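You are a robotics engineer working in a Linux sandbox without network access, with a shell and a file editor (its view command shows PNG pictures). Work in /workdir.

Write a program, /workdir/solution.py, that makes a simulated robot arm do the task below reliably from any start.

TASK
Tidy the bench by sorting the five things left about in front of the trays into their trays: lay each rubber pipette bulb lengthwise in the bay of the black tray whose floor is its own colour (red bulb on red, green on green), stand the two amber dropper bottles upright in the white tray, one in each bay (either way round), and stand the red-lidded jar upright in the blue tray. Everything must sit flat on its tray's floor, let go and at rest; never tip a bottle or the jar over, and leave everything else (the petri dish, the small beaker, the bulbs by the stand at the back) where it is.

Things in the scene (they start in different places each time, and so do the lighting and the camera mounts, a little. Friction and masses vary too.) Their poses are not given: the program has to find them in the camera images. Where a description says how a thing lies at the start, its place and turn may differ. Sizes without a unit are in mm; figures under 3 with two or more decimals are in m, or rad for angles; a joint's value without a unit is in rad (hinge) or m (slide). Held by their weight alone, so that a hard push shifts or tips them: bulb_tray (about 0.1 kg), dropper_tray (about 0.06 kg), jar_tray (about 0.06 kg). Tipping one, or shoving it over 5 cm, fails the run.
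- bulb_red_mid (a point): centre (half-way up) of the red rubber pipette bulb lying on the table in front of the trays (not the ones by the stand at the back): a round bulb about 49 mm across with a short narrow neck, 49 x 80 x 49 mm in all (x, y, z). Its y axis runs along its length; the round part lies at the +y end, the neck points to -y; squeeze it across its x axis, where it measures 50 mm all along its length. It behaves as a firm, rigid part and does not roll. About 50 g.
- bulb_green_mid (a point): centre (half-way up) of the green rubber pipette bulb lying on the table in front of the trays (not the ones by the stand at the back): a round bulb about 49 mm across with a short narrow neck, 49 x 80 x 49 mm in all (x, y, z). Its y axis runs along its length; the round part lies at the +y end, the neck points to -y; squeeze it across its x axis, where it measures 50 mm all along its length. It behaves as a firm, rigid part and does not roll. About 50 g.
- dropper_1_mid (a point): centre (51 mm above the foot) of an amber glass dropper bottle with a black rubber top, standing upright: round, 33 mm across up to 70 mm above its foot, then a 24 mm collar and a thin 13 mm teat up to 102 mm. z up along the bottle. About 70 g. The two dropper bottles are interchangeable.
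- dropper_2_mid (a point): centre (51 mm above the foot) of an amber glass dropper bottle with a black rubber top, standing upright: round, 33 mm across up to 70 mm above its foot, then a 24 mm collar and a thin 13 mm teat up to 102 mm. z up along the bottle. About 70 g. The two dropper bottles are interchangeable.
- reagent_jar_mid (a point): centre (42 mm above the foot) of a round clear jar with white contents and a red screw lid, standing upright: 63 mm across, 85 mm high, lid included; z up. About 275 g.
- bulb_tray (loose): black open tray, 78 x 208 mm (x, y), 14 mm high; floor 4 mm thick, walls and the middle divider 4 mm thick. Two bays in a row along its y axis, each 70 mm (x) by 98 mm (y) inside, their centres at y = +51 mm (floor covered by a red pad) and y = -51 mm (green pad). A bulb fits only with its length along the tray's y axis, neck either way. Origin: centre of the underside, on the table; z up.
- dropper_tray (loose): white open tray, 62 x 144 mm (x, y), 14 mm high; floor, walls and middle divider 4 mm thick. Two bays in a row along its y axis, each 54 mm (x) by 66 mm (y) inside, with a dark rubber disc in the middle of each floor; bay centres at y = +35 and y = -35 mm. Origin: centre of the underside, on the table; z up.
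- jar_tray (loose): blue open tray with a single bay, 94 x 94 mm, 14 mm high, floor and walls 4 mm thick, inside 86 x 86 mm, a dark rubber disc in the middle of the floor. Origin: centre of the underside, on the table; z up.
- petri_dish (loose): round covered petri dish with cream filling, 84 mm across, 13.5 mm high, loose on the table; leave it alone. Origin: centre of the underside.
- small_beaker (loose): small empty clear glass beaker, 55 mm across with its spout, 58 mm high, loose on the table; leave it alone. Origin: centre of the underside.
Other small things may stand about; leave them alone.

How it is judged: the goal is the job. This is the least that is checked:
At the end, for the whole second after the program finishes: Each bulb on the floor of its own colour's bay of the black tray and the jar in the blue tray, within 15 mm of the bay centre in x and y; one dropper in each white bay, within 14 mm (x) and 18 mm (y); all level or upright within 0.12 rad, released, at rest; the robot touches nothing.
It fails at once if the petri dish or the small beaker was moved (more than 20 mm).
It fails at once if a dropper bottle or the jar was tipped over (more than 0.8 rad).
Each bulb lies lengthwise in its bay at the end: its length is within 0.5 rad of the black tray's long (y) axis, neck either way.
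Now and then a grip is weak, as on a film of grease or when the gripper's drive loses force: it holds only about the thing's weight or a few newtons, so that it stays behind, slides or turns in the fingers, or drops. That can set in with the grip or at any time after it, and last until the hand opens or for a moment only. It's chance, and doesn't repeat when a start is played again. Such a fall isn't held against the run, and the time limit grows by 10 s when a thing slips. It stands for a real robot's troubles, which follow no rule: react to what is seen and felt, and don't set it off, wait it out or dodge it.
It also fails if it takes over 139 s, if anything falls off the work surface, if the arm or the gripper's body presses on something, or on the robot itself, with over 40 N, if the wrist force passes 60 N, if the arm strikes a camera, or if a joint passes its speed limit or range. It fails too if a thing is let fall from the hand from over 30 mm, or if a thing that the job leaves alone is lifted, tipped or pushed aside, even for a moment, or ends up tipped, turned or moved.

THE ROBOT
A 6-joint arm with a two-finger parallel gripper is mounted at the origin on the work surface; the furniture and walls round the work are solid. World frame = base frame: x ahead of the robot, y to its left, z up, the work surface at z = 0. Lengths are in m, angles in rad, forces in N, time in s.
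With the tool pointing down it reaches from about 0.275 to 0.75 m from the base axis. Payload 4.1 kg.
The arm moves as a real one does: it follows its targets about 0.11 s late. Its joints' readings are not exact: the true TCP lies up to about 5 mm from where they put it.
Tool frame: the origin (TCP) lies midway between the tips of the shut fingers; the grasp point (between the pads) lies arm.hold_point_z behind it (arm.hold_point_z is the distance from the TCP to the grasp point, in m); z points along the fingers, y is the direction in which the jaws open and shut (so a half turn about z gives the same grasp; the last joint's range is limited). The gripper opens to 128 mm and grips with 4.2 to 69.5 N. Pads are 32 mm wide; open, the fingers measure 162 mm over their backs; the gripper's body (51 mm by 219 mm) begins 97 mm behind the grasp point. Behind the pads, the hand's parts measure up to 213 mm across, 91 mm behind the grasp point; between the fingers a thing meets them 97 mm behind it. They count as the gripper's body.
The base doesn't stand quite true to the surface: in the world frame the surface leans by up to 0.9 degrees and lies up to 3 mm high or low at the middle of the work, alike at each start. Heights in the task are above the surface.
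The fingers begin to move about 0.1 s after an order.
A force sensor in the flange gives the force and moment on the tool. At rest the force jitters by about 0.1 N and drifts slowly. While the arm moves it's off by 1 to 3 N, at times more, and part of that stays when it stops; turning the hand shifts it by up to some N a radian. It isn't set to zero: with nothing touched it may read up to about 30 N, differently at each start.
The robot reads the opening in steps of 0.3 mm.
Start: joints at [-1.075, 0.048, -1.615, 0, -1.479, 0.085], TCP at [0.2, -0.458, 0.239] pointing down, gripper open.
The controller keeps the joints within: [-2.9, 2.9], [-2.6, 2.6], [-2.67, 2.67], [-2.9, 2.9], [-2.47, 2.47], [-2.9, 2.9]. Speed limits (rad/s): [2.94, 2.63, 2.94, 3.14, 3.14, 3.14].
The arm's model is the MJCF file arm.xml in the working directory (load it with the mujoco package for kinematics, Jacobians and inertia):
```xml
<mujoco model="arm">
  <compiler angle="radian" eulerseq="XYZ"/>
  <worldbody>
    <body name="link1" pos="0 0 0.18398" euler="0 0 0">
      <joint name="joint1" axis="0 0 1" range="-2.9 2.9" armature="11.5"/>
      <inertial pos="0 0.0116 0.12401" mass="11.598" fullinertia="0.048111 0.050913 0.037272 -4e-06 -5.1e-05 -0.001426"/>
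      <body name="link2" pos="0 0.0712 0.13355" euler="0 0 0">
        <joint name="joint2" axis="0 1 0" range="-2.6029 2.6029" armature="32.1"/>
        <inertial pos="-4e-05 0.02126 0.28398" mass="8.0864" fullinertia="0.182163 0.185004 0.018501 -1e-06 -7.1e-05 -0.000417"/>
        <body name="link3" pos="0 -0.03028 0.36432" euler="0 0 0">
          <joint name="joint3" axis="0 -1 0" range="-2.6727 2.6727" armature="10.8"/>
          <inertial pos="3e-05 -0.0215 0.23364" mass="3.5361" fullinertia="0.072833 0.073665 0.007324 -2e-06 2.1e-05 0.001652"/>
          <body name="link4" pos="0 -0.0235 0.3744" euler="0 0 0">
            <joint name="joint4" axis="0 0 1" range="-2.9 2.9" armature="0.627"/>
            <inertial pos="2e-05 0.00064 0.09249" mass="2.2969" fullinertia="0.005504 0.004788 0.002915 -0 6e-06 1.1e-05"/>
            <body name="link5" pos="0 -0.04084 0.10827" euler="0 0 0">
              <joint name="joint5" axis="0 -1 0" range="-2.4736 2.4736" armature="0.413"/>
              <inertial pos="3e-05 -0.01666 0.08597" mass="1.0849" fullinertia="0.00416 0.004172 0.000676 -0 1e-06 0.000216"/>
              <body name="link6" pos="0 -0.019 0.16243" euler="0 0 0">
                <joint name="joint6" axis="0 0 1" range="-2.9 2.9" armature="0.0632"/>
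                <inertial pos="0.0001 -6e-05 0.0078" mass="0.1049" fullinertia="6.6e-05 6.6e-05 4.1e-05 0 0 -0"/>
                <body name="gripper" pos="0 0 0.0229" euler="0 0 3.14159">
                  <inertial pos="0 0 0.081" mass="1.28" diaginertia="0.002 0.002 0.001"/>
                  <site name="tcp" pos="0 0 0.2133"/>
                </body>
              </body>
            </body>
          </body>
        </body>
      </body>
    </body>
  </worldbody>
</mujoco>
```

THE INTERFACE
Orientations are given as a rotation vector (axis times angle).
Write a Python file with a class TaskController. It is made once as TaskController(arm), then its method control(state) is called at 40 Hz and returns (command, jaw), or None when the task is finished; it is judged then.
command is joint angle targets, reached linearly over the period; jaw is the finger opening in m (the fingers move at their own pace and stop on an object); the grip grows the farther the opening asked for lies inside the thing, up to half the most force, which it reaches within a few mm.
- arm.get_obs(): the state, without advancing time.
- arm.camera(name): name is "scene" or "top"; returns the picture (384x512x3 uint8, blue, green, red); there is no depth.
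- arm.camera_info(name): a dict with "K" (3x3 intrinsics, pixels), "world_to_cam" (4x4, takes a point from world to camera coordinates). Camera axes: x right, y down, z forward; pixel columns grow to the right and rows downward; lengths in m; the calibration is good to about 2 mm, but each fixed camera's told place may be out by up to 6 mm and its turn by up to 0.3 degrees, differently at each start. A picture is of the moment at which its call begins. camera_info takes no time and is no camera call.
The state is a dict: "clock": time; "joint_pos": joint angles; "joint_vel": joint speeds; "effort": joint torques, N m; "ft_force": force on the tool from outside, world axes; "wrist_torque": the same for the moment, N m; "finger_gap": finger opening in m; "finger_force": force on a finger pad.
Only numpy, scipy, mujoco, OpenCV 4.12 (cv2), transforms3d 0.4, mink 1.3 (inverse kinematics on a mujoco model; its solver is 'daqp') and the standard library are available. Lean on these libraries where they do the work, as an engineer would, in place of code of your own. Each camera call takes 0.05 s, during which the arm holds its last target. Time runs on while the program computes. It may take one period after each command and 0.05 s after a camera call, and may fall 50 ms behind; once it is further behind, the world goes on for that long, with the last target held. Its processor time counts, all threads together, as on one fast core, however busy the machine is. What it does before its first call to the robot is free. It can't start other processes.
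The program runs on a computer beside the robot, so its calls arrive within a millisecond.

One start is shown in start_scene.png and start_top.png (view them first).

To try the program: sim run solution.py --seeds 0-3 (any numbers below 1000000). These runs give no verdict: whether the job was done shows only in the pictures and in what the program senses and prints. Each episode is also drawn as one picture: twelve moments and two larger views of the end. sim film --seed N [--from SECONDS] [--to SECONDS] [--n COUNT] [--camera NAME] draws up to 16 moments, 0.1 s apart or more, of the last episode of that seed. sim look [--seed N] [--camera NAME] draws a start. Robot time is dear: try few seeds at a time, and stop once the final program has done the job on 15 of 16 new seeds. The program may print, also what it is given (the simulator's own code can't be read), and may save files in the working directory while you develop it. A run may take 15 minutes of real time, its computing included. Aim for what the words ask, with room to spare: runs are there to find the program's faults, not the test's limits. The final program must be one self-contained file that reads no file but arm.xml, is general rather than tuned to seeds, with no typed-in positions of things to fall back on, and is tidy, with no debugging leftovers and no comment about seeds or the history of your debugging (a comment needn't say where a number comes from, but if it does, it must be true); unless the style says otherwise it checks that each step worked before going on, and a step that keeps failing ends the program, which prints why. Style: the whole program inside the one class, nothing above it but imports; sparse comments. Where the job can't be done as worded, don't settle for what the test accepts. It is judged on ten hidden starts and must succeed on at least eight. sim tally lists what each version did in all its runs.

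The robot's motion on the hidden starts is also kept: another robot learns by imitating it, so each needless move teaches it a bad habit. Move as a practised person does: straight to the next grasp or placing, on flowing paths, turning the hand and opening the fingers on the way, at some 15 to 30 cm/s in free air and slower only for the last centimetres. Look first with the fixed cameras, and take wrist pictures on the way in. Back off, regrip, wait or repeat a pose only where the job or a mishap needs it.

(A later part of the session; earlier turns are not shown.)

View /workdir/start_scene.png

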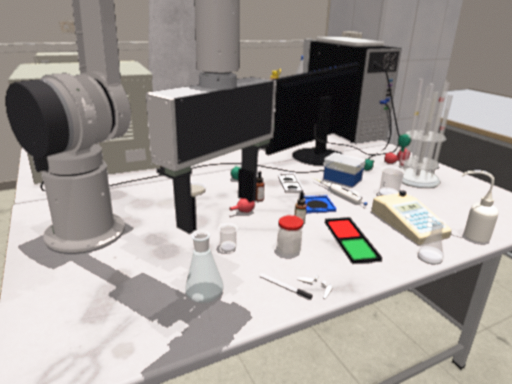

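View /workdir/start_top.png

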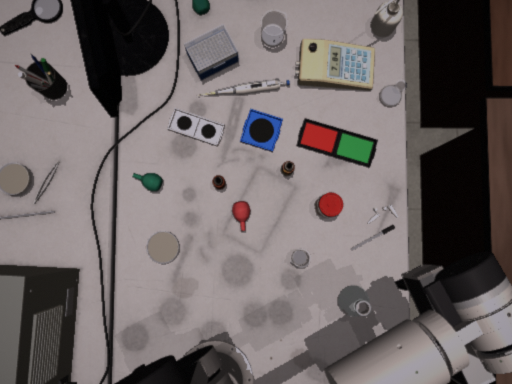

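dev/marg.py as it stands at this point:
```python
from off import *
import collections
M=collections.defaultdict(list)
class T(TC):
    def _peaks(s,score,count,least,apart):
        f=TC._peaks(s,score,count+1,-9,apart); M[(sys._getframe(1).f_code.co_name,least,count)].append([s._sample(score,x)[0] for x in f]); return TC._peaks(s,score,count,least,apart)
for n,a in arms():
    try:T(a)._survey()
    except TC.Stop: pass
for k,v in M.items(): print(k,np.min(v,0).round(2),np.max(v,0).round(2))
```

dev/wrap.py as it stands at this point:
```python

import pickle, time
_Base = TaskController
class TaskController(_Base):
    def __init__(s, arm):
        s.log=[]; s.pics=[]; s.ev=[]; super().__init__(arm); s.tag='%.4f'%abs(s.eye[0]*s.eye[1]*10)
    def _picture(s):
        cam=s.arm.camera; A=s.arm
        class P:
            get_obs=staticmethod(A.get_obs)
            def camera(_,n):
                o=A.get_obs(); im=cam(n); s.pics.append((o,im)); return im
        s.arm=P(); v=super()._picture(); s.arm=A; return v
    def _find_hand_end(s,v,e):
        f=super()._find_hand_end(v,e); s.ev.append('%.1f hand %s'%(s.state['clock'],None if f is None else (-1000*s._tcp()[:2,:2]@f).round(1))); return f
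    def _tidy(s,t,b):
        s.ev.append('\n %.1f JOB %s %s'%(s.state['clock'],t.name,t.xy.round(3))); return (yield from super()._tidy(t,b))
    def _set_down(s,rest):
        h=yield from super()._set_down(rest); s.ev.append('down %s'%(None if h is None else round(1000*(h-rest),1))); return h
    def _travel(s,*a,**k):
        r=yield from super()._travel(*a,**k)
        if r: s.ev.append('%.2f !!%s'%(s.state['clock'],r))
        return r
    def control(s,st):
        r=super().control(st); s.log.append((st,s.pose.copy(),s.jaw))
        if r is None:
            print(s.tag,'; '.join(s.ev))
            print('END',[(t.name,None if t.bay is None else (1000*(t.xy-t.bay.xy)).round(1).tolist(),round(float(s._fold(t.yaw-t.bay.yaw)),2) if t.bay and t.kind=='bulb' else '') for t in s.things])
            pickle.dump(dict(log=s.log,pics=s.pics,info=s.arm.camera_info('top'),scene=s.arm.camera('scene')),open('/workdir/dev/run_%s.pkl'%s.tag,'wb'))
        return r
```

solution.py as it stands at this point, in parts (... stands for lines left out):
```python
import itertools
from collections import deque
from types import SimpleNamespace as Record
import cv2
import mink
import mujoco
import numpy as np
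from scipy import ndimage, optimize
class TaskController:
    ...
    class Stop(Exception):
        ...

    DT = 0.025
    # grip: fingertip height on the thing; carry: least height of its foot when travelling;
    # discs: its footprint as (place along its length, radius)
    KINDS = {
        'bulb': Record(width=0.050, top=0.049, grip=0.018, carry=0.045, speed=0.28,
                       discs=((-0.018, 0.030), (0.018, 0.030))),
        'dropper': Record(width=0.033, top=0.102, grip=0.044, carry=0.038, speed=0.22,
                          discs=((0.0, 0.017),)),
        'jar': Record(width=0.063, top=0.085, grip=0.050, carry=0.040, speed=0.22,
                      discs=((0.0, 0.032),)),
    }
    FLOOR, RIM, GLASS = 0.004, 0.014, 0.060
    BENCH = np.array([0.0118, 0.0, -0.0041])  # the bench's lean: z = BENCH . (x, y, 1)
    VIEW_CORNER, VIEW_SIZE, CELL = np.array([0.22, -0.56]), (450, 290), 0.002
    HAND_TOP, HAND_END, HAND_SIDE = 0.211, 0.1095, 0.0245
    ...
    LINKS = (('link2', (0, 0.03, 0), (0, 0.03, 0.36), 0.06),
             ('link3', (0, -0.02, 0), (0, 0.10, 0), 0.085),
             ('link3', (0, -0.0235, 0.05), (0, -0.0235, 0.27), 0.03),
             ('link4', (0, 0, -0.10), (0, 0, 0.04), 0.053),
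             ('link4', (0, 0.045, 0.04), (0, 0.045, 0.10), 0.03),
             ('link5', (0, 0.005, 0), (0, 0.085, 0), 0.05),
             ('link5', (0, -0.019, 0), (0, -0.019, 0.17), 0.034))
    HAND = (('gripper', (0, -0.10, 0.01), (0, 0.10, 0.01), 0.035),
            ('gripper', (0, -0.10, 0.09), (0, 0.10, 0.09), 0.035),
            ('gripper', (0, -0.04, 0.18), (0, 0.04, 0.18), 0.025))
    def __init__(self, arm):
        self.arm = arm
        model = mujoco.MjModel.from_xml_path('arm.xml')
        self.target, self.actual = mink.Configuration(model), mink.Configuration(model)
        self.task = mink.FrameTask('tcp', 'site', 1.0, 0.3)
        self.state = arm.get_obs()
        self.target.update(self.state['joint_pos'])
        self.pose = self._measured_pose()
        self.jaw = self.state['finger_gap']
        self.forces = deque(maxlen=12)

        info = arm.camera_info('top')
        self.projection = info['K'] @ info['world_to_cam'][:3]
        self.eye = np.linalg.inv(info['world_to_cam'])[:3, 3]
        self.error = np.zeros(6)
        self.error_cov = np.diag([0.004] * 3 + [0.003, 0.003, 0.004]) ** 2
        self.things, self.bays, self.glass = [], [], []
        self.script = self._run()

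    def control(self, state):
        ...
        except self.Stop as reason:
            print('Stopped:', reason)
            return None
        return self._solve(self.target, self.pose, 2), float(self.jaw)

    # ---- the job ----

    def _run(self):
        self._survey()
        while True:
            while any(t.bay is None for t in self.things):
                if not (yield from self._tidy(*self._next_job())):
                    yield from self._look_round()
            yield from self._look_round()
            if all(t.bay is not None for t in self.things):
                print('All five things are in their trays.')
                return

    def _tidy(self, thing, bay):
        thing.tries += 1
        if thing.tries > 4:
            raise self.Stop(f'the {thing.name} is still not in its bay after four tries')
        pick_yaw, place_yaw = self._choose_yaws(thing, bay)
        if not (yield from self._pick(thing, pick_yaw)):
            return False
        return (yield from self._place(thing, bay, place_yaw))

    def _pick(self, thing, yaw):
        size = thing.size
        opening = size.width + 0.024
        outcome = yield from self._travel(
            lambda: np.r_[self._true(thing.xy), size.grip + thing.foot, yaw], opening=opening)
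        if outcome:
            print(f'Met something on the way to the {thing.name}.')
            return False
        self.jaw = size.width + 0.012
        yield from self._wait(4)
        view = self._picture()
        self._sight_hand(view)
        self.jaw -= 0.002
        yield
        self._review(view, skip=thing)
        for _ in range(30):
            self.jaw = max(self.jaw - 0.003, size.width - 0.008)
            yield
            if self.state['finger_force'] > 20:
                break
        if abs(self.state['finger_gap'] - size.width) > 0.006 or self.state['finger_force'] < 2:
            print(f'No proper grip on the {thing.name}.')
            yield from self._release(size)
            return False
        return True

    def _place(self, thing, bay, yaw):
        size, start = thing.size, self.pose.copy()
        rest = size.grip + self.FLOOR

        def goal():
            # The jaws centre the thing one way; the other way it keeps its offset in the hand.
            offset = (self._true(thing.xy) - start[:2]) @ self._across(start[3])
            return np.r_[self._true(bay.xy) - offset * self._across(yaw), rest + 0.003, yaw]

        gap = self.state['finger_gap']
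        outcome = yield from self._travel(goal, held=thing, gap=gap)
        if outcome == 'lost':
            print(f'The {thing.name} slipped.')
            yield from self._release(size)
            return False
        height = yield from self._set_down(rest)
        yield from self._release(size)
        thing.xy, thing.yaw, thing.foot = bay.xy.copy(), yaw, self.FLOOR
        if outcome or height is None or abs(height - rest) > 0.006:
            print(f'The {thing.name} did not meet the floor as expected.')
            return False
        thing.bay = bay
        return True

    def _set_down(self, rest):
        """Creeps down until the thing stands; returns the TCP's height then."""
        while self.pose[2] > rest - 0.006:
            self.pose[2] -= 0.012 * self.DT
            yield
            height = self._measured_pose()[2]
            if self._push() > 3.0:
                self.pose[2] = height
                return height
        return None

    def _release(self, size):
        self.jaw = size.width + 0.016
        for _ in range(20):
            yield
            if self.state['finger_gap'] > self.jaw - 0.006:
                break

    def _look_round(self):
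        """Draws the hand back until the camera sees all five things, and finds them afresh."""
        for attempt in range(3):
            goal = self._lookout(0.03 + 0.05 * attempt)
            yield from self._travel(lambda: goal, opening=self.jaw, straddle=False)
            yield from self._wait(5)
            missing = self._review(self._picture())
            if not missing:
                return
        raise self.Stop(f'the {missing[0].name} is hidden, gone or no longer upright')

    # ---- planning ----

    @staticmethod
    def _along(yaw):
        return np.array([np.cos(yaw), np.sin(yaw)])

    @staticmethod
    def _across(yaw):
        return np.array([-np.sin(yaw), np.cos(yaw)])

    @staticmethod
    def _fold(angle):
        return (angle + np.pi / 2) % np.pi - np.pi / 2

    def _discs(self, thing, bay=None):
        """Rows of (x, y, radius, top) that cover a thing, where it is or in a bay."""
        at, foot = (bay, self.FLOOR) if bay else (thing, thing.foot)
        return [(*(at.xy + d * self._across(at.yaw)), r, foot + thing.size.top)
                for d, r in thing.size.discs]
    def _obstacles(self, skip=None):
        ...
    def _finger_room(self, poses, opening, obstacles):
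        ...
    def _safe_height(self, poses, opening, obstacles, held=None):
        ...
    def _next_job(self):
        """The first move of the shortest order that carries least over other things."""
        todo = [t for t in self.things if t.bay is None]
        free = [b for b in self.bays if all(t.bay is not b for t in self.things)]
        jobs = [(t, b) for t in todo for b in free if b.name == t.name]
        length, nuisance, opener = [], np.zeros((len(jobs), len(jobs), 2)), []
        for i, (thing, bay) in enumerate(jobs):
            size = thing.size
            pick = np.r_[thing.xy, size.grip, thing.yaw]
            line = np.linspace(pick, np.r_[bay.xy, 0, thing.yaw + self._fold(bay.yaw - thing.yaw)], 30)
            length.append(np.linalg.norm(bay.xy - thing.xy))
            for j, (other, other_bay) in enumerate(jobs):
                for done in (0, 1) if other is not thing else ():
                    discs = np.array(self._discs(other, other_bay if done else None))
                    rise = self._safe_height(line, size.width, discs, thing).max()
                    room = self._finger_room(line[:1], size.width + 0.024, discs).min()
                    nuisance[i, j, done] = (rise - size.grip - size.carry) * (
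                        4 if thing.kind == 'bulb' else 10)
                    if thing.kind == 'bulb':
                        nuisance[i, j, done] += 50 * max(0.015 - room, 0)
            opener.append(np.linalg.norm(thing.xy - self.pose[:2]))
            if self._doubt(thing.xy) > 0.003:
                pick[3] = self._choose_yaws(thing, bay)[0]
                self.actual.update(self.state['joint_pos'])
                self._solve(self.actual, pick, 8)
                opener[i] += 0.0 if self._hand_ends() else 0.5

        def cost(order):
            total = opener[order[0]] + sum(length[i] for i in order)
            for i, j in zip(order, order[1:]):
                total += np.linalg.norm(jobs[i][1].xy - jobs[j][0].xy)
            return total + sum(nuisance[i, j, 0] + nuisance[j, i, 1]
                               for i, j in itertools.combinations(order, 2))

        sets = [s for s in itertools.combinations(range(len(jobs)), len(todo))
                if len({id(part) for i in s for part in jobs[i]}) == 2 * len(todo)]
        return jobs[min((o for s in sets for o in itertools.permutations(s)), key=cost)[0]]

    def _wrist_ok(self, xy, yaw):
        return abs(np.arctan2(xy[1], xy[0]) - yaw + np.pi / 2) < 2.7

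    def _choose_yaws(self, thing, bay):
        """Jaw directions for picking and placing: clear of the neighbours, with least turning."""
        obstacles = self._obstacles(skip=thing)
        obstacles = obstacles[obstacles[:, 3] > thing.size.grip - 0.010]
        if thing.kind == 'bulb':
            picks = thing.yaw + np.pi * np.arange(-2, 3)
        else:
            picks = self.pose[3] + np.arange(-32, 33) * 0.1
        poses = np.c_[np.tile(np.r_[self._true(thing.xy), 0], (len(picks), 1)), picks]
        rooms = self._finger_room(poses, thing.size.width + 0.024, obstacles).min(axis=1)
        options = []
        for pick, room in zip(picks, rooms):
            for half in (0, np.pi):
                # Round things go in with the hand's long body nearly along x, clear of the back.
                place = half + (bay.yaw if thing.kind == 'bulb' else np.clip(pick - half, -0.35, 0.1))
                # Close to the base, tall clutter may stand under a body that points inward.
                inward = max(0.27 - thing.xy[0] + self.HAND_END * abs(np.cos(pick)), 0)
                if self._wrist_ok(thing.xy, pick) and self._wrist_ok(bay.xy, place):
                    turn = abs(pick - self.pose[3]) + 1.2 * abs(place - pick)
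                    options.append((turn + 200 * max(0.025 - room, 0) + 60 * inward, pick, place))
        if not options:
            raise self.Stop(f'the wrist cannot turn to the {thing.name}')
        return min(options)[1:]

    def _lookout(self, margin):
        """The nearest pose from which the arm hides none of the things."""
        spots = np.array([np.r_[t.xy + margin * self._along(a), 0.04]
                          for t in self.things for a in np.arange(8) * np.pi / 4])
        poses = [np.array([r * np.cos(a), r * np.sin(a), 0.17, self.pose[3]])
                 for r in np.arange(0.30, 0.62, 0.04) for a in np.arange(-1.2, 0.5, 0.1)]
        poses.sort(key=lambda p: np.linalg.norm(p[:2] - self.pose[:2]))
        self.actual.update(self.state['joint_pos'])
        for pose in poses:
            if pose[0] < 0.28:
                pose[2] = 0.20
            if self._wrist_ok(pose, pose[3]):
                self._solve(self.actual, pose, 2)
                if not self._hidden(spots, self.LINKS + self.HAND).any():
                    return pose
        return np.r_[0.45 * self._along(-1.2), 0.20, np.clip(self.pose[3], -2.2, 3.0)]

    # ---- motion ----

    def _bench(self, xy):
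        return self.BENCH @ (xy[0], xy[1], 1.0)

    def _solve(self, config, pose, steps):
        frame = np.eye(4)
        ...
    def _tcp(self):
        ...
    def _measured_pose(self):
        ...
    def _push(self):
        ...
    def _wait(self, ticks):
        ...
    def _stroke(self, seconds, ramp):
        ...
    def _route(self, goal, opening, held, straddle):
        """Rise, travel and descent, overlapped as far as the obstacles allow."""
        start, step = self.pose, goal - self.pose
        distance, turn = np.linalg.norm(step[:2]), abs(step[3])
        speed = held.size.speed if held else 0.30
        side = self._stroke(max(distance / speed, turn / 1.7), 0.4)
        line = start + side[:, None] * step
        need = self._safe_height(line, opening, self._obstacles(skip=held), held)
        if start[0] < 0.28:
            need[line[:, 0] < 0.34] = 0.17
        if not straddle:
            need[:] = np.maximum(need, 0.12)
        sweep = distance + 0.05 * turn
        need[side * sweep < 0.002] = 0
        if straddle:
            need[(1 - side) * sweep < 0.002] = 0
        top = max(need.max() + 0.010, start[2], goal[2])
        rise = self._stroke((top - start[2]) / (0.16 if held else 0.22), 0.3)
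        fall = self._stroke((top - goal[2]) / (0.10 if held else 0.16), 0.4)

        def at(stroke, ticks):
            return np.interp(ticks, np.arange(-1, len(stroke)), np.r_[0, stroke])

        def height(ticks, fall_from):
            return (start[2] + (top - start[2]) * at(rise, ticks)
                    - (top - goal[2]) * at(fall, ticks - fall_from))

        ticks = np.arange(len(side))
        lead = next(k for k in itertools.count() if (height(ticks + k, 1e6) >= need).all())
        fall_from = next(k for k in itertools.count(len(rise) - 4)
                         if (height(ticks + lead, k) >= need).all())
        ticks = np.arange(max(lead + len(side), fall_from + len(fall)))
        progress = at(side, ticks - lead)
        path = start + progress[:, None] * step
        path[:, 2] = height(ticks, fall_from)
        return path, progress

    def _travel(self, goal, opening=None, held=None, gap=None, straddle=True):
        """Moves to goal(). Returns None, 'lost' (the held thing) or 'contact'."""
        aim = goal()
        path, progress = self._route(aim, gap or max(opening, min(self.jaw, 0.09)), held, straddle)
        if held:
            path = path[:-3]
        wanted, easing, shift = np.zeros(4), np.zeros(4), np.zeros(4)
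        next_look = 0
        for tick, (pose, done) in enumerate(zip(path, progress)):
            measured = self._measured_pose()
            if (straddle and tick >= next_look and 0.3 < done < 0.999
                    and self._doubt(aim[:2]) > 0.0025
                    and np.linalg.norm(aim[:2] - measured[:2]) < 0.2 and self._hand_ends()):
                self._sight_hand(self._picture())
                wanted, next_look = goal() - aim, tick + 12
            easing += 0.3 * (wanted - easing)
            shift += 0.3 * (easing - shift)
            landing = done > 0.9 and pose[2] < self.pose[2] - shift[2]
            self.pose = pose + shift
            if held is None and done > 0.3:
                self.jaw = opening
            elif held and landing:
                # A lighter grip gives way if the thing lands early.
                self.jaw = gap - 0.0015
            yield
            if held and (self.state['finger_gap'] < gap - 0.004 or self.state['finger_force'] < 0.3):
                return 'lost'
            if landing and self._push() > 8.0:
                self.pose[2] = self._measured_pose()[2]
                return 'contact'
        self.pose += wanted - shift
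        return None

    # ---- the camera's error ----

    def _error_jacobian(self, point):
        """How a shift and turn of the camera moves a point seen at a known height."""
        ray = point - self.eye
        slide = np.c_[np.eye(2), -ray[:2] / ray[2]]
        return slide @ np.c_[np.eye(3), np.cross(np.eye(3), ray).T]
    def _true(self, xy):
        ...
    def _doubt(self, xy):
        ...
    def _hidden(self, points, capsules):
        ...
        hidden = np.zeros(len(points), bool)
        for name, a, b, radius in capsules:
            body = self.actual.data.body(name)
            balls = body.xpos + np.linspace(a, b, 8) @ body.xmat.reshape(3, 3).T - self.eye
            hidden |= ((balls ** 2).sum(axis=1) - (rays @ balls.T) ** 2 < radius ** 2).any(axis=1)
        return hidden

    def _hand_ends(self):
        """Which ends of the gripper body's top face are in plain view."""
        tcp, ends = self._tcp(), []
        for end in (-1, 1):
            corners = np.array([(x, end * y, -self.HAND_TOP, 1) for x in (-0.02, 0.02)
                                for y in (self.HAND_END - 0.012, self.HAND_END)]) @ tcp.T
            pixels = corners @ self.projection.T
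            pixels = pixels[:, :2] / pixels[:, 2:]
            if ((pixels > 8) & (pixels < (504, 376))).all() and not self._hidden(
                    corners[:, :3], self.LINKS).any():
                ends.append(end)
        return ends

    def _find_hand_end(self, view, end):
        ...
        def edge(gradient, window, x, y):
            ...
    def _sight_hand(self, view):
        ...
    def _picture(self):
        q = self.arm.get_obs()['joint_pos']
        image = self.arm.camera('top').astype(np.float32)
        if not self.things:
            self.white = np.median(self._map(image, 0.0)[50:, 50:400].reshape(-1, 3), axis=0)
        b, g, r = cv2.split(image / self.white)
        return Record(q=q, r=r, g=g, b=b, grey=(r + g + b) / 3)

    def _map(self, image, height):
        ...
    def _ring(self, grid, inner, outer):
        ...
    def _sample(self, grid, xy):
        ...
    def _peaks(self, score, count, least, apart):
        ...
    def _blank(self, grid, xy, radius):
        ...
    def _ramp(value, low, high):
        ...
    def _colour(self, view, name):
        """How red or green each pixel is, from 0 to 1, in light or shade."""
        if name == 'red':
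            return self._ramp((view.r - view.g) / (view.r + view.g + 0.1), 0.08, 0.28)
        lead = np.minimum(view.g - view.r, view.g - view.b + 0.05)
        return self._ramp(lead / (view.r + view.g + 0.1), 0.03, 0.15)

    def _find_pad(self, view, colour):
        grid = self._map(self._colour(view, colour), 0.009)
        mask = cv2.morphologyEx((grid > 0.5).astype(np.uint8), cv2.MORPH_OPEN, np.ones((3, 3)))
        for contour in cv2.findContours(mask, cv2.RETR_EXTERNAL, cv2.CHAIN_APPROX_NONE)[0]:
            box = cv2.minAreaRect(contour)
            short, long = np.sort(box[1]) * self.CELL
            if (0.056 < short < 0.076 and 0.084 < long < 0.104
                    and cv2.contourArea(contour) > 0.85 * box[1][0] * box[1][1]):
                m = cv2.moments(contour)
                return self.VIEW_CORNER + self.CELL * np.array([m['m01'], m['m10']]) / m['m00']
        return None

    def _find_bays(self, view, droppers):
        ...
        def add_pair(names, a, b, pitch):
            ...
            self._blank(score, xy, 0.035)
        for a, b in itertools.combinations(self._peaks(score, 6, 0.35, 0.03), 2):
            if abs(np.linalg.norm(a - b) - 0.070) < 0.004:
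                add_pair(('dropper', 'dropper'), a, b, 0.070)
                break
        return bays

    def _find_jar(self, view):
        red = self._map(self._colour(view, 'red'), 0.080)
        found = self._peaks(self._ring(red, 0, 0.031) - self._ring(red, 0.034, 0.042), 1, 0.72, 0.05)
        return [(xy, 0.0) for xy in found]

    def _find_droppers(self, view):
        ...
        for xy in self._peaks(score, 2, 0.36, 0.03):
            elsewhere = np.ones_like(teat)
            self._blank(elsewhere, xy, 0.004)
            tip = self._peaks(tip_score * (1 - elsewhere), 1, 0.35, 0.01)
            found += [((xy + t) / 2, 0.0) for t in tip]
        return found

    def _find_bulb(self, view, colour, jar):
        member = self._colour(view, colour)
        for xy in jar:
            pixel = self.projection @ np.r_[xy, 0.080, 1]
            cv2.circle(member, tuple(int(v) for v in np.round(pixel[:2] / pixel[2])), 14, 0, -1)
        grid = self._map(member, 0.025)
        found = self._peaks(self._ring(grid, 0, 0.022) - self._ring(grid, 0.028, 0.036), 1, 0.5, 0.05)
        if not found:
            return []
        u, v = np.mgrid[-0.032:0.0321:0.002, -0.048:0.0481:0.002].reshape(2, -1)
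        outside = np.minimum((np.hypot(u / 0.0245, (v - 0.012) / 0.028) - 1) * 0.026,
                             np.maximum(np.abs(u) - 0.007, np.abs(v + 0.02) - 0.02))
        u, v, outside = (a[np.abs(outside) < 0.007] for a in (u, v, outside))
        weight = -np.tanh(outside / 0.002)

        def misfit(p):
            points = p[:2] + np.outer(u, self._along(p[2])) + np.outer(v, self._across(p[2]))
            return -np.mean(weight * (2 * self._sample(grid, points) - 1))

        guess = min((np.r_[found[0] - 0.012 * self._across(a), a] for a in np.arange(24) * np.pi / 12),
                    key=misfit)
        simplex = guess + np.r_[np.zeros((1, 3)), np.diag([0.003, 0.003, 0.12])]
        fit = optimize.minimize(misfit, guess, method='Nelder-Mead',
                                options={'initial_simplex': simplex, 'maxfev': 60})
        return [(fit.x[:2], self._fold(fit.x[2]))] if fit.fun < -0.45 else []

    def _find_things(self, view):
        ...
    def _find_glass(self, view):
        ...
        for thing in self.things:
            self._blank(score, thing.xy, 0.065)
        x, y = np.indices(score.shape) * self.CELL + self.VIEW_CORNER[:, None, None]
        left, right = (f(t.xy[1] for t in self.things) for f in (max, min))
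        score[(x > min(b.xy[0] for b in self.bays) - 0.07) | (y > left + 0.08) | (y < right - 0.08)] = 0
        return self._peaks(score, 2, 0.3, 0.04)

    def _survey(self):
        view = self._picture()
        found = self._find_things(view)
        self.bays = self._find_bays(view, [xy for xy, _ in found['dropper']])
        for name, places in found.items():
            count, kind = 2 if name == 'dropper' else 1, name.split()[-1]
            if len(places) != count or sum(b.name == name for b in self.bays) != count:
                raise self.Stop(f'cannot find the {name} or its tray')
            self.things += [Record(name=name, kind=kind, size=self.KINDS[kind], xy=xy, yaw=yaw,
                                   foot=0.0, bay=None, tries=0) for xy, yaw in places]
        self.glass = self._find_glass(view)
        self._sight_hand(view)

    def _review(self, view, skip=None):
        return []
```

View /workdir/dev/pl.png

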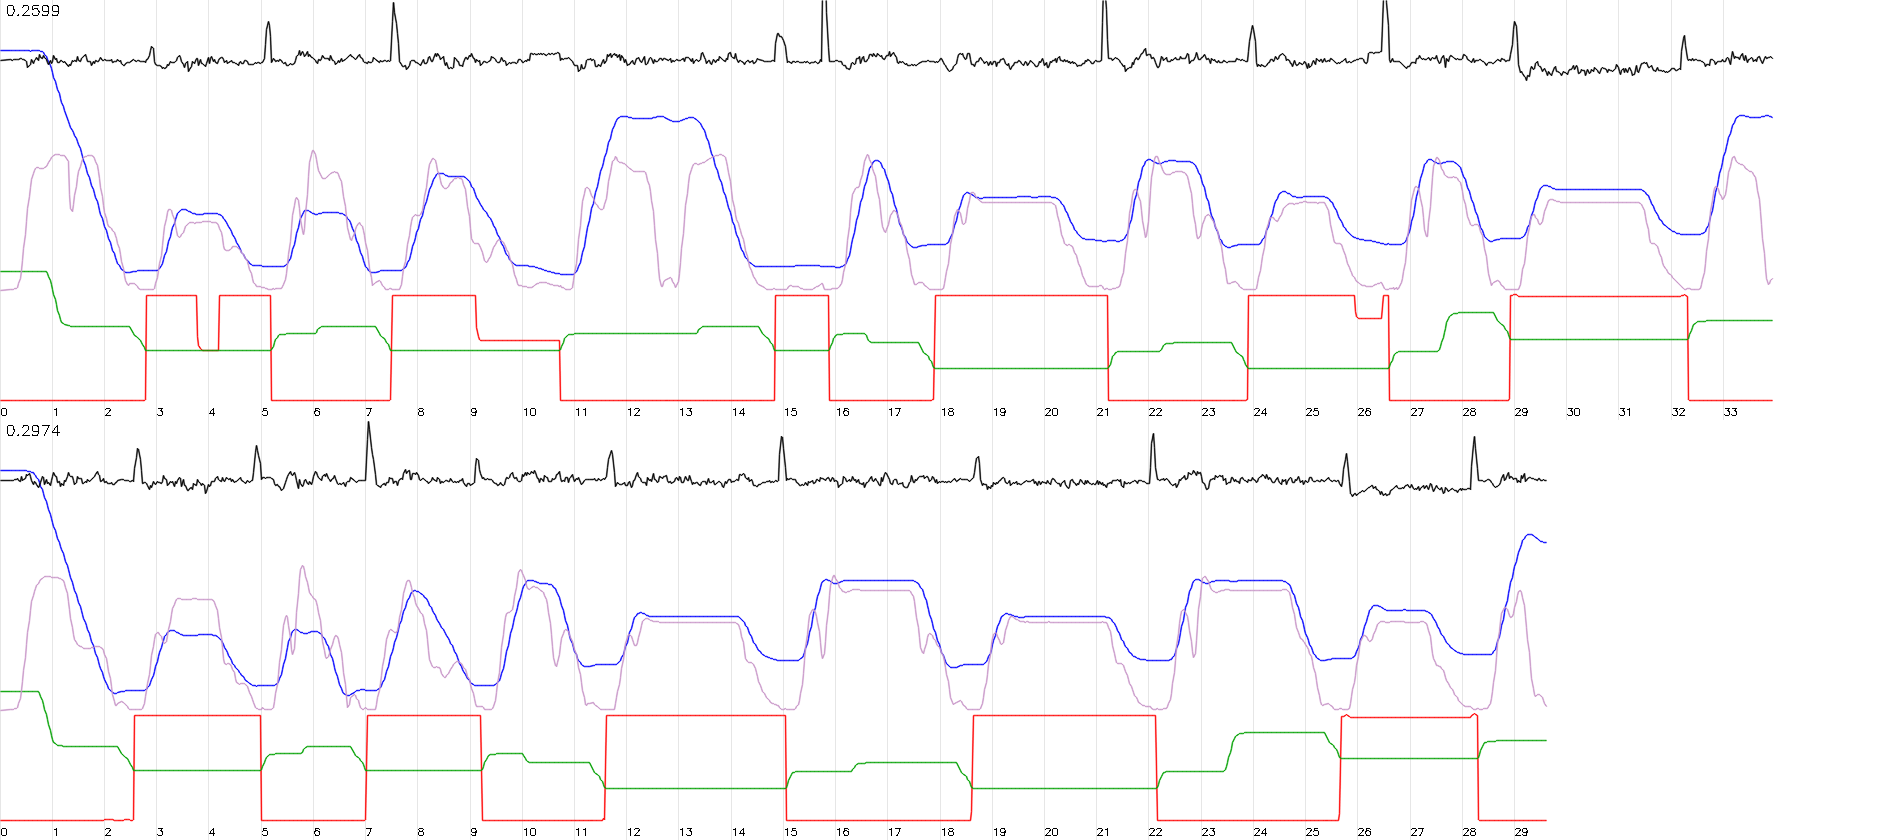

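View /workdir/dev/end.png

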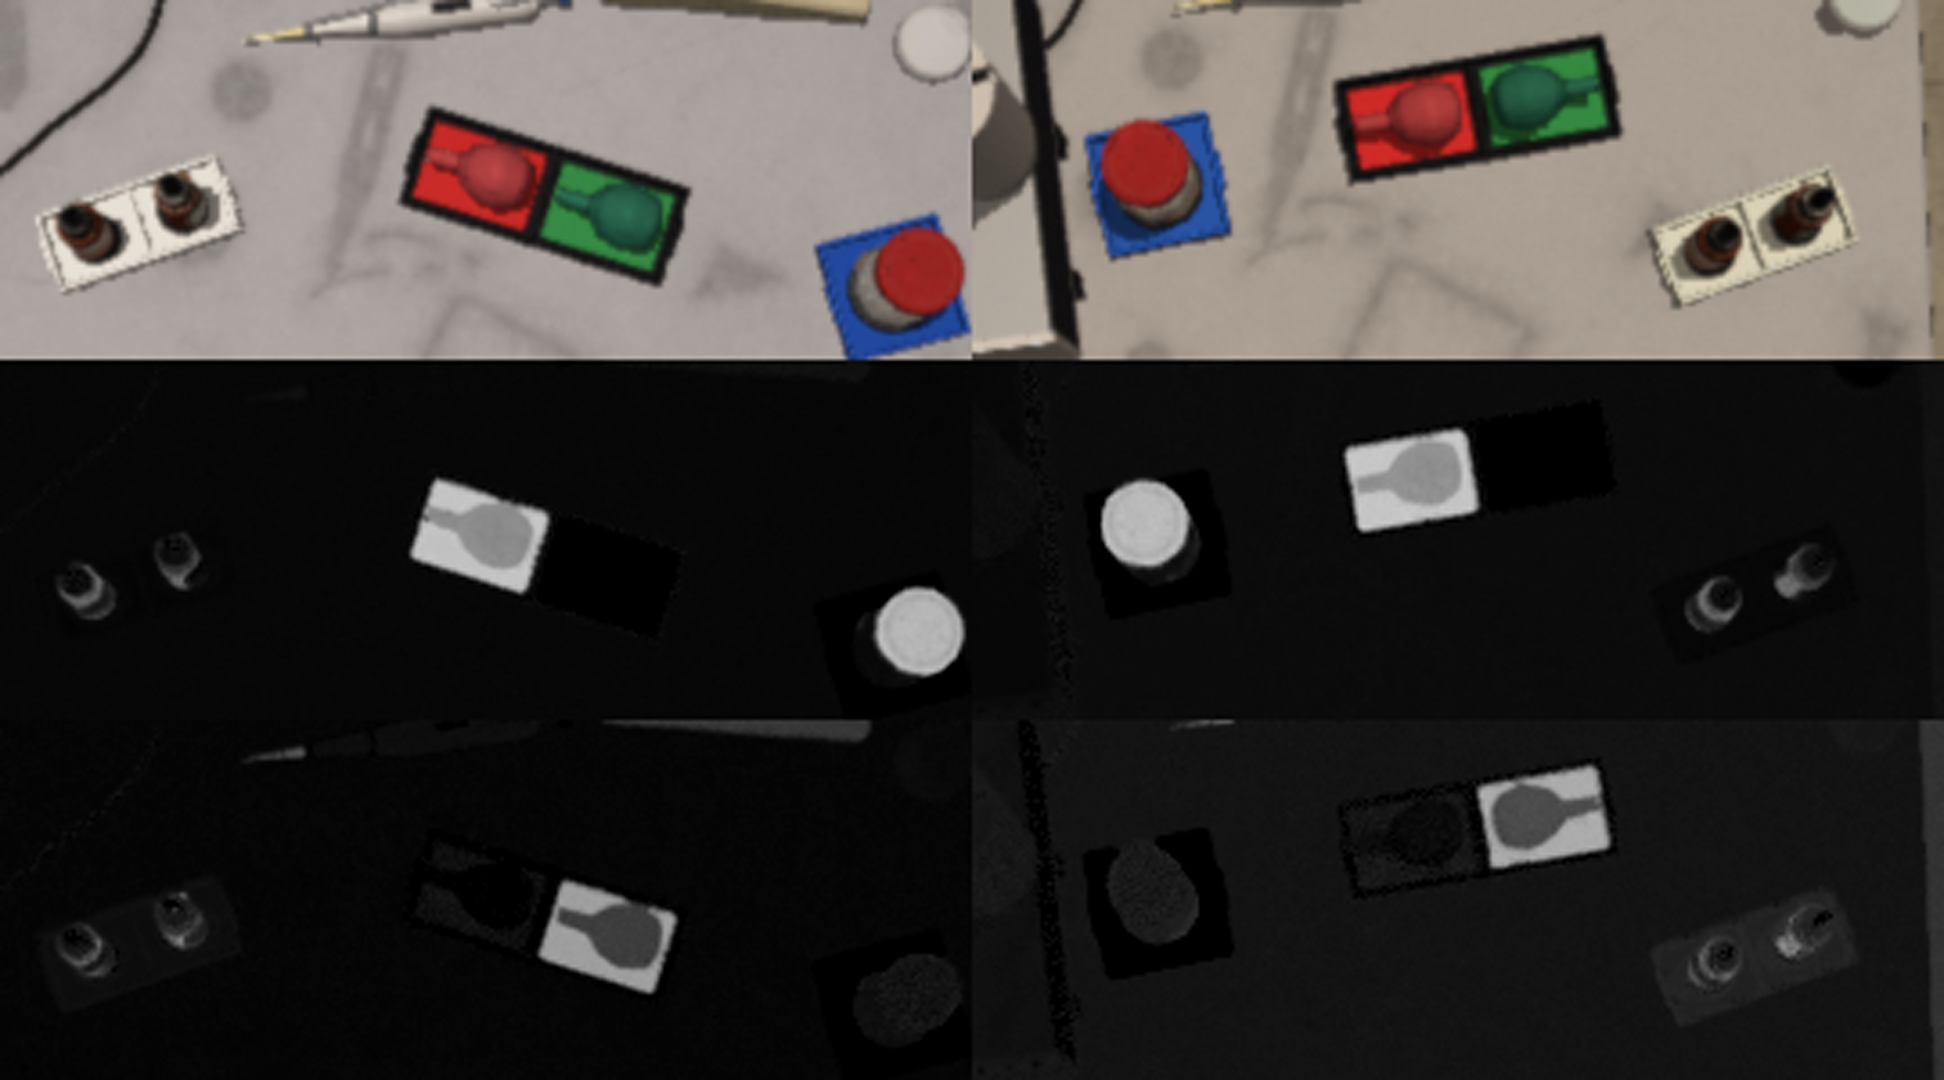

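```bash
cd /workdir; python - <<'E'
s=open('solution.py').read()
def between(a,b,new):
    global s
    i=s.index(a);j=s.index(b,i) if b else len(s);s=s[:i]+new+s[j:]
def rep(a,b):
    global s
    assert s.count(a)==1,a;s=s.replace(a,b)
rep("grip=0.044, carry=0.038","grip=0.048, carry=0.052")
between("    def _run(self):","    # ---- planning",'''    def _run(self):
        self._survey()
        while True:
            while any(t.bay is None for t in self.things):
                thing, bay = self._next_job()
                if not (yield from self._tidy(thing, bay)):
                    yield from self._look_round([thing])
            yield from self._look_round(self.things)
            if all(t.bay is not None for t in self.things):
                print('All five things are in their trays.')
                return

    def _tidy(self, thing, bay):
        thing.tries += 1
        if thing.tries > 5:
            raise self.Stop(f'the {thing.name} is still not in its bay after five tries')
        thing.level = False
        pick_yaw, place_yaw = self._choose_yaws(thing, bay)
        if not (yield from self._pick(thing, pick_yaw)):
            return False
        return (yield from self._place(thing, bay, place_yaw))

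    def _opening(self, thing):
        return thing.size.width + 0.018 + 4 * self._doubt(thing.xy)

    def _pick(self, thing, yaw):
        size = thing.size

        def goal():
            return np.r_[self._true(thing.xy), size.grip + thing.foot, yaw]

        if (yield from self._travel(goal, lambda: self._opening(thing))):
            print(f'Met something on the way to the {thing.name}.')
            return False
        self.jaw -= 0.008
        yield from self._wait(3)
        view = self._picture()
        self._sight_hand(view)
        self._review(view, [t for t in self.things if t.bay])
        start, step = self.pose, goal() - self.pose
        if np.linalg.norm(step) > 0.004:
            for done in self._stroke(0.1, 0.25):
                self.pose = start + done * step
                yield
        for _ in range(30):
            self.jaw = max(self.jaw - 0.003, size.width - 0.006)
            yield
            if self.state['finger_force'] > 10:
                break
        yield
        if abs(self.state['finger_gap'] - size.width) > 0.004 or self.state['finger_force'] < 2:
            print(f'No proper grip on the {thing.name}.')
            yield from self._release(thing)
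            return False
        return True

    def _place(self, thing, bay, yaw):
        start = self._measured_pose()
        rest = start[2] - thing.foot + self.FLOOR
        self.grip = Record(gap=self.state['finger_gap'], eased=False, faltered=False)

        def goal():
            # The jaws centre the thing one way; the other way it keeps its offset in the hand.
            offset = (self._true(thing.xy) - start[:2]) @ self._across(start[3])
            return np.r_[self._true(bay.xy) - offset * self._across(yaw), rest + 0.003, yaw]

        outcome = yield from self._travel(goal, lambda: self.grip.gap, held=thing)
        if outcome is None:
            outcome = yield from self._set_down(rest)
        early = self._measured_pose()[2] - rest
        thing.xy, thing.yaw, thing.foot = self.pose[:2] + bay.xy - self._true(bay.xy), self.pose[3], self.FLOOR
        yield from self._release(thing)
        if outcome == 'lost':
            print(f'The {thing.name} slipped out of the fingers.')
            return False
        thing.level = early < 0.005 or self.grip.faltered
        if early >= 0.005:
            print(f'The {thing.name} landed {1000 * early:.0f} mm early.')
            return False
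        thing.bay = bay
        return True

    def _set_down(self, rest):
        """Creeps down until the thing stands. A weak grip slides before the floor is felt."""
        while self._measured_pose()[2] > rest - (0.001 if self.grip.faltered else 0.004):
            self.pose[2] -= 0.012 * self.DT
            yield
            if self._push() > 2.5:
                break
        self.pose[2] = self._measured_pose()[2]

    def _release(self, thing):
        self.jaw = thing.size.width + 0.018
        for _ in range(20):
            yield
            if self.state['finger_gap'] > self.jaw - 0.009:
                break

    def _look_round(self, wanted):
        """Draws the hand back until the camera sees the wanted things, and finds all afresh."""
        for attempt in range(3):
            goal = self._lookout(wanted, 0.055 + 0.06 * attempt)
            yield from self._travel(lambda: goal, lambda: self.jaw, straddle=False)
            yield from self._wait(3)
            view = self._picture()
            self._follow_bays(view)
            seen = self._review(view, self.things, sought=wanted)
            missing = [t for t in wanted if not any(t is s for s in seen)]
            if not missing:
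                return
        raise self.Stop(f'the {missing[0].name} is hidden, gone or has fallen over')

''')
rep('''room = self._finger_room(line[:1], size.width + 0.024, discs).min()''','''room = self._finger_room(line[:1], opening, discs).min()''')
rep("            size = thing.size\n            pick =","            size, opening = thing.size, self._opening(thing)\n            pick =")
rep('''                        nuisance[i, j, done] += 50 * max(0.015 - room, 0)
''','''                        nuisance[i, j, done] += 50 * max(0.015 - room, 0)
                    if not done and np.linalg.norm(other.xy - bay.xy) < 0.06:
                        nuisance[i, j, done] += 10
''')
rep("                pick[3] = self._choose_yaws(thing, bay)[0]\n","                pick[2:] = size.grip + 0.09, self._choose_yaws(thing, bay)[0]\n")
rep("return abs(np.arctan2(xy[1], xy[0]) - yaw + np.pi / 2) < 2.7","return abs(np.arctan2(xy[1], xy[0]) + 0.1 - yaw + np.pi / 2) < 2.7")
rep("self._finger_room(poses, thing.size.width + 0.024, obstacles).min(axis=1)","self._finger_room(poses, self._opening(thing), obstacles).min(axis=1, initial=1)")
between("    def _lookout(","    # ---- motion",'''    def _lookout(self, things, margin):
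        """The nearest pose from which the arm hides none of these things."""
        spots = np.vstack([self._spots(t.xy, margin) for t in things])
        poses = [np.r_[r * self._along(a), 0.14, self.pose[3]]
                 for r in np.arange(0.30, 0.56, 0.05) for a in np.arange(-1.2, 0.31, 0.125)]
        poses.sort(key=lambda p: np.linalg.norm(p[:2] - self.pose[:2]))
        self.actual.update(self.state['joint_pos'])
        for pose in poses:
            if pose[0] < 0.30:
                pose[2] = 0.18
            if self._wrist_ok(pose, pose[3]):
                self._solve(self.actual, pose, 2)
                if not self._hidden(spots, self.LINKS + self.HAND).any():
                    return pose
        return np.r_[0.45 * self._along(-1.2), 0.18, np.clip(self.pose[3], -2.2, 3.0)]

''')
rep("turn / 1.7), 0.4)","turn / 1.5), 0.45)")
rep("top = max(need.max() + 0.010, start[2], goal[2])","top = max(need.max() + 0.010, start[2] + (0.015 if held else 0), goal[2])")
rep("(0.16 if held else 0.22), 0.3)","(0.16 if held else 0.22), 0.4)")
rep("(0.10 if held else 0.16), 0.4)","(0.11 if held else 0.16), 0.45)")
rep("itertools.count(len(rise) - 4)","itertools.count(len(rise) - 6)")
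between("    def _travel(","    # ---- the camera's",'''    def _travel(self, goal, opening, held=None, straddle=True):
        """Moves to goal(). Returns None, 'lost' (the held thing) or 'contact'."""
        aim = goal()
        width = opening() if held else max(opening(), min(self.jaw, 0.09))
        path, progress = self._route(aim, width, held, straddle)
        if held:
            path = path[:-3]
        wanted, easing, shift = np.zeros(4), np.zeros(4), np.zeros(4)
        next_look = 0
        for tick, (pose, done) in enumerate(zip(path, progress)):
            if (straddle and next_look <= tick < len(path) - 28 and done > 0.3
                    and self._doubt(aim[:2]) > 0.0028
                    and np.linalg.norm(aim[:2] - self._measured_pose()[:2]) < 0.15 and self._hand_ends()):
                self._sight_hand(self._picture())
                wanted, next_look = goal() - aim, tick + 12
            easing += 0.3 * (wanted - easing)
            shift += 0.3 * (easing - shift)
            velocity = pose + shift - self.pose
            landing = done > 0.97 and velocity[2] < 0
            self.pose = pose + shift
            if held is None and done > 0.3:
                self.jaw = opening()
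            yield
            if held and self._watch_grip(held, landing):
                self.jaw = held.size.width + 0.018
                for _ in range(6):
                    velocity *= 0.6
                    self.pose = self.pose + velocity
                    yield
                return 'lost'
            if landing and self._push() > 8.0:
                self.pose[2] = self._measured_pose()[2]
                return 'contact'
        self.pose += wanted - shift
        return None

    def _watch_grip(self, thing, landing):
        """Notes a weakening grip; returns whether the thing has left the fingers."""
        if self.state['finger_force'] < 31:
            self.grip.faltered = True
        return self.state['finger_gap'] < self.grip.gap - 0.0025

''')
rep('''    def _hand_ends(self):''','''    def _spots(self, xy, margin):
        return np.array([np.r_[xy + margin * self._along(a), 0.04] for a in np.arange(8) * np.pi / 4])

    def _in_view(self, view, xy):
        self.actual.update(view.q)
        return not self._hidden(self._spots(xy, 0.045), self.LINKS + self.HAND).any()

    def _hand_ends(self):''')
between("    def _find_pad(","    def _find_jar(",'''    def _find_pads(self, view, colour):
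        grid = self._map(self._colour(view, colour), 0.009)
        mask = cv2.morphologyEx((grid > 0.5).astype(np.uint8), cv2.MORPH_OPEN, np.ones((3, 3)))
        found = []
        for contour in cv2.findContours(mask, cv2.RETR_EXTERNAL, cv2.CHAIN_APPROX_NONE)[0]:
            box = cv2.minAreaRect(contour)
            short, long = np.sort(box[1]) * self.CELL
            if (0.056 < short < 0.076 and 0.084 < long < 0.104
                    and cv2.contourArea(contour) > 0.85 * box[1][0] * box[1][1]):
                m = cv2.moments(contour)
                found.append(self.VIEW_CORNER + self.CELL * np.array([m['m01'], m['m10']]) / m['m00'])
        return found

    def _find_floors(self, view, droppers):
        """The centres of the coloured pads and of the bare rubber discs."""
        found = {f'{colour} bulb': self._find_pads(view, colour) for colour in ('red', 'green')}
        blue = self._map(self._ramp((view.b - view.r) / (view.b + view.r + 0.1), 0.1, 0.35), 0.005)
        found['jar'] = self._peaks(self._ring(blue, 0.036, 0.044) - self._ring(blue, 0, 0.033), 1, 0.6, 0.05)
        light = self._map(self._ramp(view.grey, 0.2, 0.7), 0.005)
        score = self._ring(light, 0.020, 0.026) - self._ring(light, 0, 0.018)
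        for xy in droppers:
            self._blank(score, xy, 0.025)
        found['dropper'] = self._peaks(score, 8, 0.3, 0.03)
        return found

    def _align_bays(self):
        for kind in ('bulb', 'dropper'):
            a, b = (bay for bay in self.bays if bay.name.endswith(kind))
            a.yaw = b.yaw = self._fold(np.arctan2(*(a.xy - b.xy)[::-1]) + np.pi / 2)

    def _follow_bays(self, view):
        """Catches up with trays that a mishap has shifted."""
        floors = self._find_floors(view, [xy for xy, _ in self._find_droppers(view)])
        for bay in self.bays:
            if self._in_view(view, bay.xy) and all(t.bay is not bay for t in self.things):
                for xy in floors[bay.name]:
                    if 0.003 < np.linalg.norm(xy - bay.xy) < 0.035:
                        bay.xy = xy
                        break
        self._align_bays()

''')
between("    def _find_bulb(","        found = self._peaks(self._ring(grid, 0, 0.022)",'''    def _bulb_map(self, view, colour, jar):
        """Where the bulb's colour shows, without the pad and the lid of nearly the same colour."""
        member = self._colour(view, colour)
        if colour == 'green':
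            member *= 1 - self._ramp((view.g - view.b) / np.maximum(view.g - view.r, 0.02), 0.6, 0.74)
            return self._map(member, 0.025)
        for xy in jar:
            pixel = self.projection @ np.r_[xy, 0.080, 1]
            cv2.circle(member, tuple(int(v) for v in np.round(pixel[:2] / pixel[2])), 14, 0, -1)
        grid = self._map(member, 0.025)
        depth = self._map((view.r - view.g) / (view.r + view.g + 0.02), 0.025)
        for bay in (b for b in self.bays if b.name == 'red bulb'):
            elsewhere = np.ones_like(grid)
            self._blank(elsewhere, bay.xy, 0.07)
            pad = np.percentile(depth[(elsewhere == 0) & (grid > 0.9)], 85) if grid[elsewhere == 0].max() > 0.9 else 1
            grid *= 1 - (1 - elsewhere) * self._ramp(depth, 0.82 * pad, 0.92 * pad)
        return grid

    def _find_bulb(self, view, colour, jar):
        grid = self._bulb_map(view, colour, jar)
''')
between("    def _survey(",None,'''    def _survey(self):
        view = self._picture()
        floors = self._find_floors(view, [xy for xy, _ in self._find_droppers(view)])
        floors['dropper'] = next((pair for pair in itertools.combinations(floors['dropper'], 2)
                                  if abs(np.linalg.norm(pair[0] - pair[1]) - 0.070) < 0.004), ())
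        self.bays = [Record(name=name, xy=xy, yaw=0.0) for name in floors for xy in floors[name]]
        for name, places in self._find_things(view).items():
            count, kind = 2 if name == 'dropper' else 1, name.split()[-1]
            if len(places) != count or len(floors[name]) != count:
                raise self.Stop(f'cannot find the {name} or its tray')
            self.things += [Record(name=name, kind=kind, size=self.KINDS[kind], xy=xy, yaw=yaw,
                                   foot=0.0, bay=None, level=False, tries=0) for xy, yaw in places]
        self._align_bays()
        self.glass = self._find_glass(view)

    def _seated(self, thing, bay):
        """Whether the thing's footprint lies within the bay's walls."""
        away = thing.xy - bay.xy
        u, v = abs(away @ self._along(bay.yaw)), abs(away @ self._across(bay.yaw))
        if thing.kind == 'bulb':
            c, s = np.abs(self._along(thing.yaw - bay.yaw))
            return u + 0.025 * c + 0.040 * s < 0.036 and v + 0.040 * c + 0.025 * s < 0.050
        # From above, a round thing propped on a wall can look centred: it must have been set down.
        return thing.level and (np.hypot(u, v) < 0.012 if thing.kind == 'jar' else u < 0.011 and v < 0.015)

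    def _review(self, view, things, sought=()):
        """Updates those of the things that are in view, and returns them.

        Only a sought thing may have ended up far from where it was last known to be.
        """
        found, seen = self._find_things(view) if things else {}, []
        pairs = [(np.linalg.norm(xy - t.xy), i, k) for i, t in enumerate(self.things) if things
                 for k, (xy, _) in enumerate(found[t.name])]
        used = set()
        for distance, i, k in sorted(pairs):
            thing = self.things[i]
            xy, yaw = found[thing.name][k]
            if i in used or (thing.name, k) in used:
                continue
            used |= {i, (thing.name, k)}
            if (any(thing is t for t in things) and self._in_view(view, xy)
                    and (distance < 0.05 or any(thing is t for t in sought))):
                thing.xy, thing.yaw = xy, yaw
                thing.foot = self.FLOOR * any(np.linalg.norm(xy - b.xy) < 0.045 for b in self.bays)
                thing.bay = next((b for b in self.bays if b.name == thing.name and self._seated(thing, b)), None)
                seen.append(thing)
        return seen
''')
rep("self.things, self.bays, self.glass = [], [], []","self.things, self.bays, self.glass = [], [], []\n        self.white = self.grip = None")
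rep("        if not self.things:\n            self.white","        if self.white is None:\n            self.white")
open('solution.py','w').write(s)
w=open('dev/wrap.py').read()
w=w.replace("h=yield from super()._set_down(rest); s.ev.append('down %s'%(None if h is None else round(1000*(h-rest),1))); return h","h=yield from super()._set_down(rest); s.ev.append('down %.1f%s'%(1000*(s.pose[2]-rest),' WEAK'*s.grip.faltered)); return h")
open('dev/wrap.py','w').write(w)
E
python dev/marg.py; python dev/off.py | grep cannot
cat solution.py dev/wrap.py > dev/d.py; cat >> dev/d.py <<'E'
    def _release(s,t):
        s.jaw=s.grip.gap-.0016; o=[]
        for i in range(12):
            yield from s._wait(6); o.append((round(1000*(s.grip.gap-s.jaw),2),round(s.state['finger_force'],1))); s.jaw+=.0002
        print(t.name,s.grip.gap,[(float(a),b) for a,b in o]); yield from super()._release(t)
E
sim run dev/d.py --seeds 2
```

```text
('_find_droppers', 0.36, 2) [0.67 0.55 0.23] [1.1  0.98 0.49]
('_find_droppers', 0.35, 1) [0.6 0. ] [1.02 0.  ]
('_find_floors', 0.6, 1) [0.84 0.21] [0.94 0.33]
('_find_floors', 0.3, 8) [0.6  0.54 0.45 0.34 0.29 0.28 0.28 0.27 0.27] [0.9  0.89 0.7  0.57 0.51 0.49 0.49 0.45 0.45]
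('_find_jar', 0.72, 1) [0.94 0.58] [0.97 0.63]
('_find_bulb', 0.5, 1) [0.75 0.03] [0.92 0.38]
('_find_glass', 0.3, 2) [0.57 0.43 0.4 ] [0.99 0.83 0.76]
seed 2: ran (38.03 s, 0.21 s of it while the program computed)
  peaks (forces smoothed over 0.04 s; joint_speed as a share of its limit): {'wrist_N': 29.48, 'joint_speed': 0.42}
  printed:
    dropper 0.030976 [(1.6, 34.8), (1.4, 34.8), (1.2, 34.8), (1.0, 34.8), (0.8, 32.9), (0.6, 29.5), (0.4, 25.9), (0.2, 22.5), (0.0, 19.3), (-0.2, 16.2), (-0.4, 13.4), (-0.6, 10.7)]
    jar 0.061439999999999995 [(1.6, 34.4), (1.4, 34.4), (1.2, 34.5), (1.0, 34.6), (0.8, 32.1), (0.6, 28.0), (0.4, 24.0), (0.2, 20.1), (0.0, 16.6), (-0.2, 13.3), (-0.4, 10.3), (-0.6, 7.6)]
    green bulb 0.049152 [(1.6, 34.7), (1.4, 34.7), (1.2, 34.7), (1.0, 34.7), (0.8, 31.4), (0.6, 24.5), (0.4, 17.8), (0.2, 11.4), (0.0, 5.5), (-0.2, 0.4), (-0.4, 0.0), (-0.6, 0.0)]
    red bulb 0.049152 [(1.6, 34.7), (1.4, 34.7), (1.2, 34.7), (1.0, 34.7), (0.8, 30.8), (0.6, 23.7), (0.4, 16.9), (0.2, 10.3), (0.0, 4.4), (-0.2, 1.2), (-0.4, 0.1), (-0.6, 0.0)]
    dropper 0.030976 [(1.6, 34.8), (1.4, 34.8), (1.2, 34.8), (1.0, 34.8), (0.8, 33.1), (0.6, 29.2), (0.4, 25.2), (0.2, 21.2), (0.0, 17.4), (-0.2, 13.8), (-0.4, 10.5), (-0.6, 7.5)]
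    All five things are in their trays.
    0.3109 
     0.0 JOB dropper [ 0.374 -0.321]; 0.8 hand [-5.6  0.5]; 2.2 hand [-4.1 -3.4]; down -0.0; 
     6.8 JOB jar [ 0.377 -0.203]; 8.5 hand None; down 0.1; 
     13.5 JOB green bulb [0.433 0.085]; 15.6 hand None; down 0.4; 
     20.4 JOB red bulb [ 0.457 -0.081]; 22.2 hand None; down 0.1; 
     27.4 JOB dropper [0.418 0.201]; 29.1 hand [-4.1 -4.4]; 29.1 hand None; down 0.0
    END [('jar', [0.9, -0.1], ''), ('dropper', [-1.3, 3.9], ''), ('dropper', [0.5, -0.6], ''), ('red bulb', [0.2, 2.5], 0.01), ('green bulb', [0.6, 3.3], -0.01)]
seed 2 drawn, picture: /workdir/pics/film_16_2.png
1 run
```

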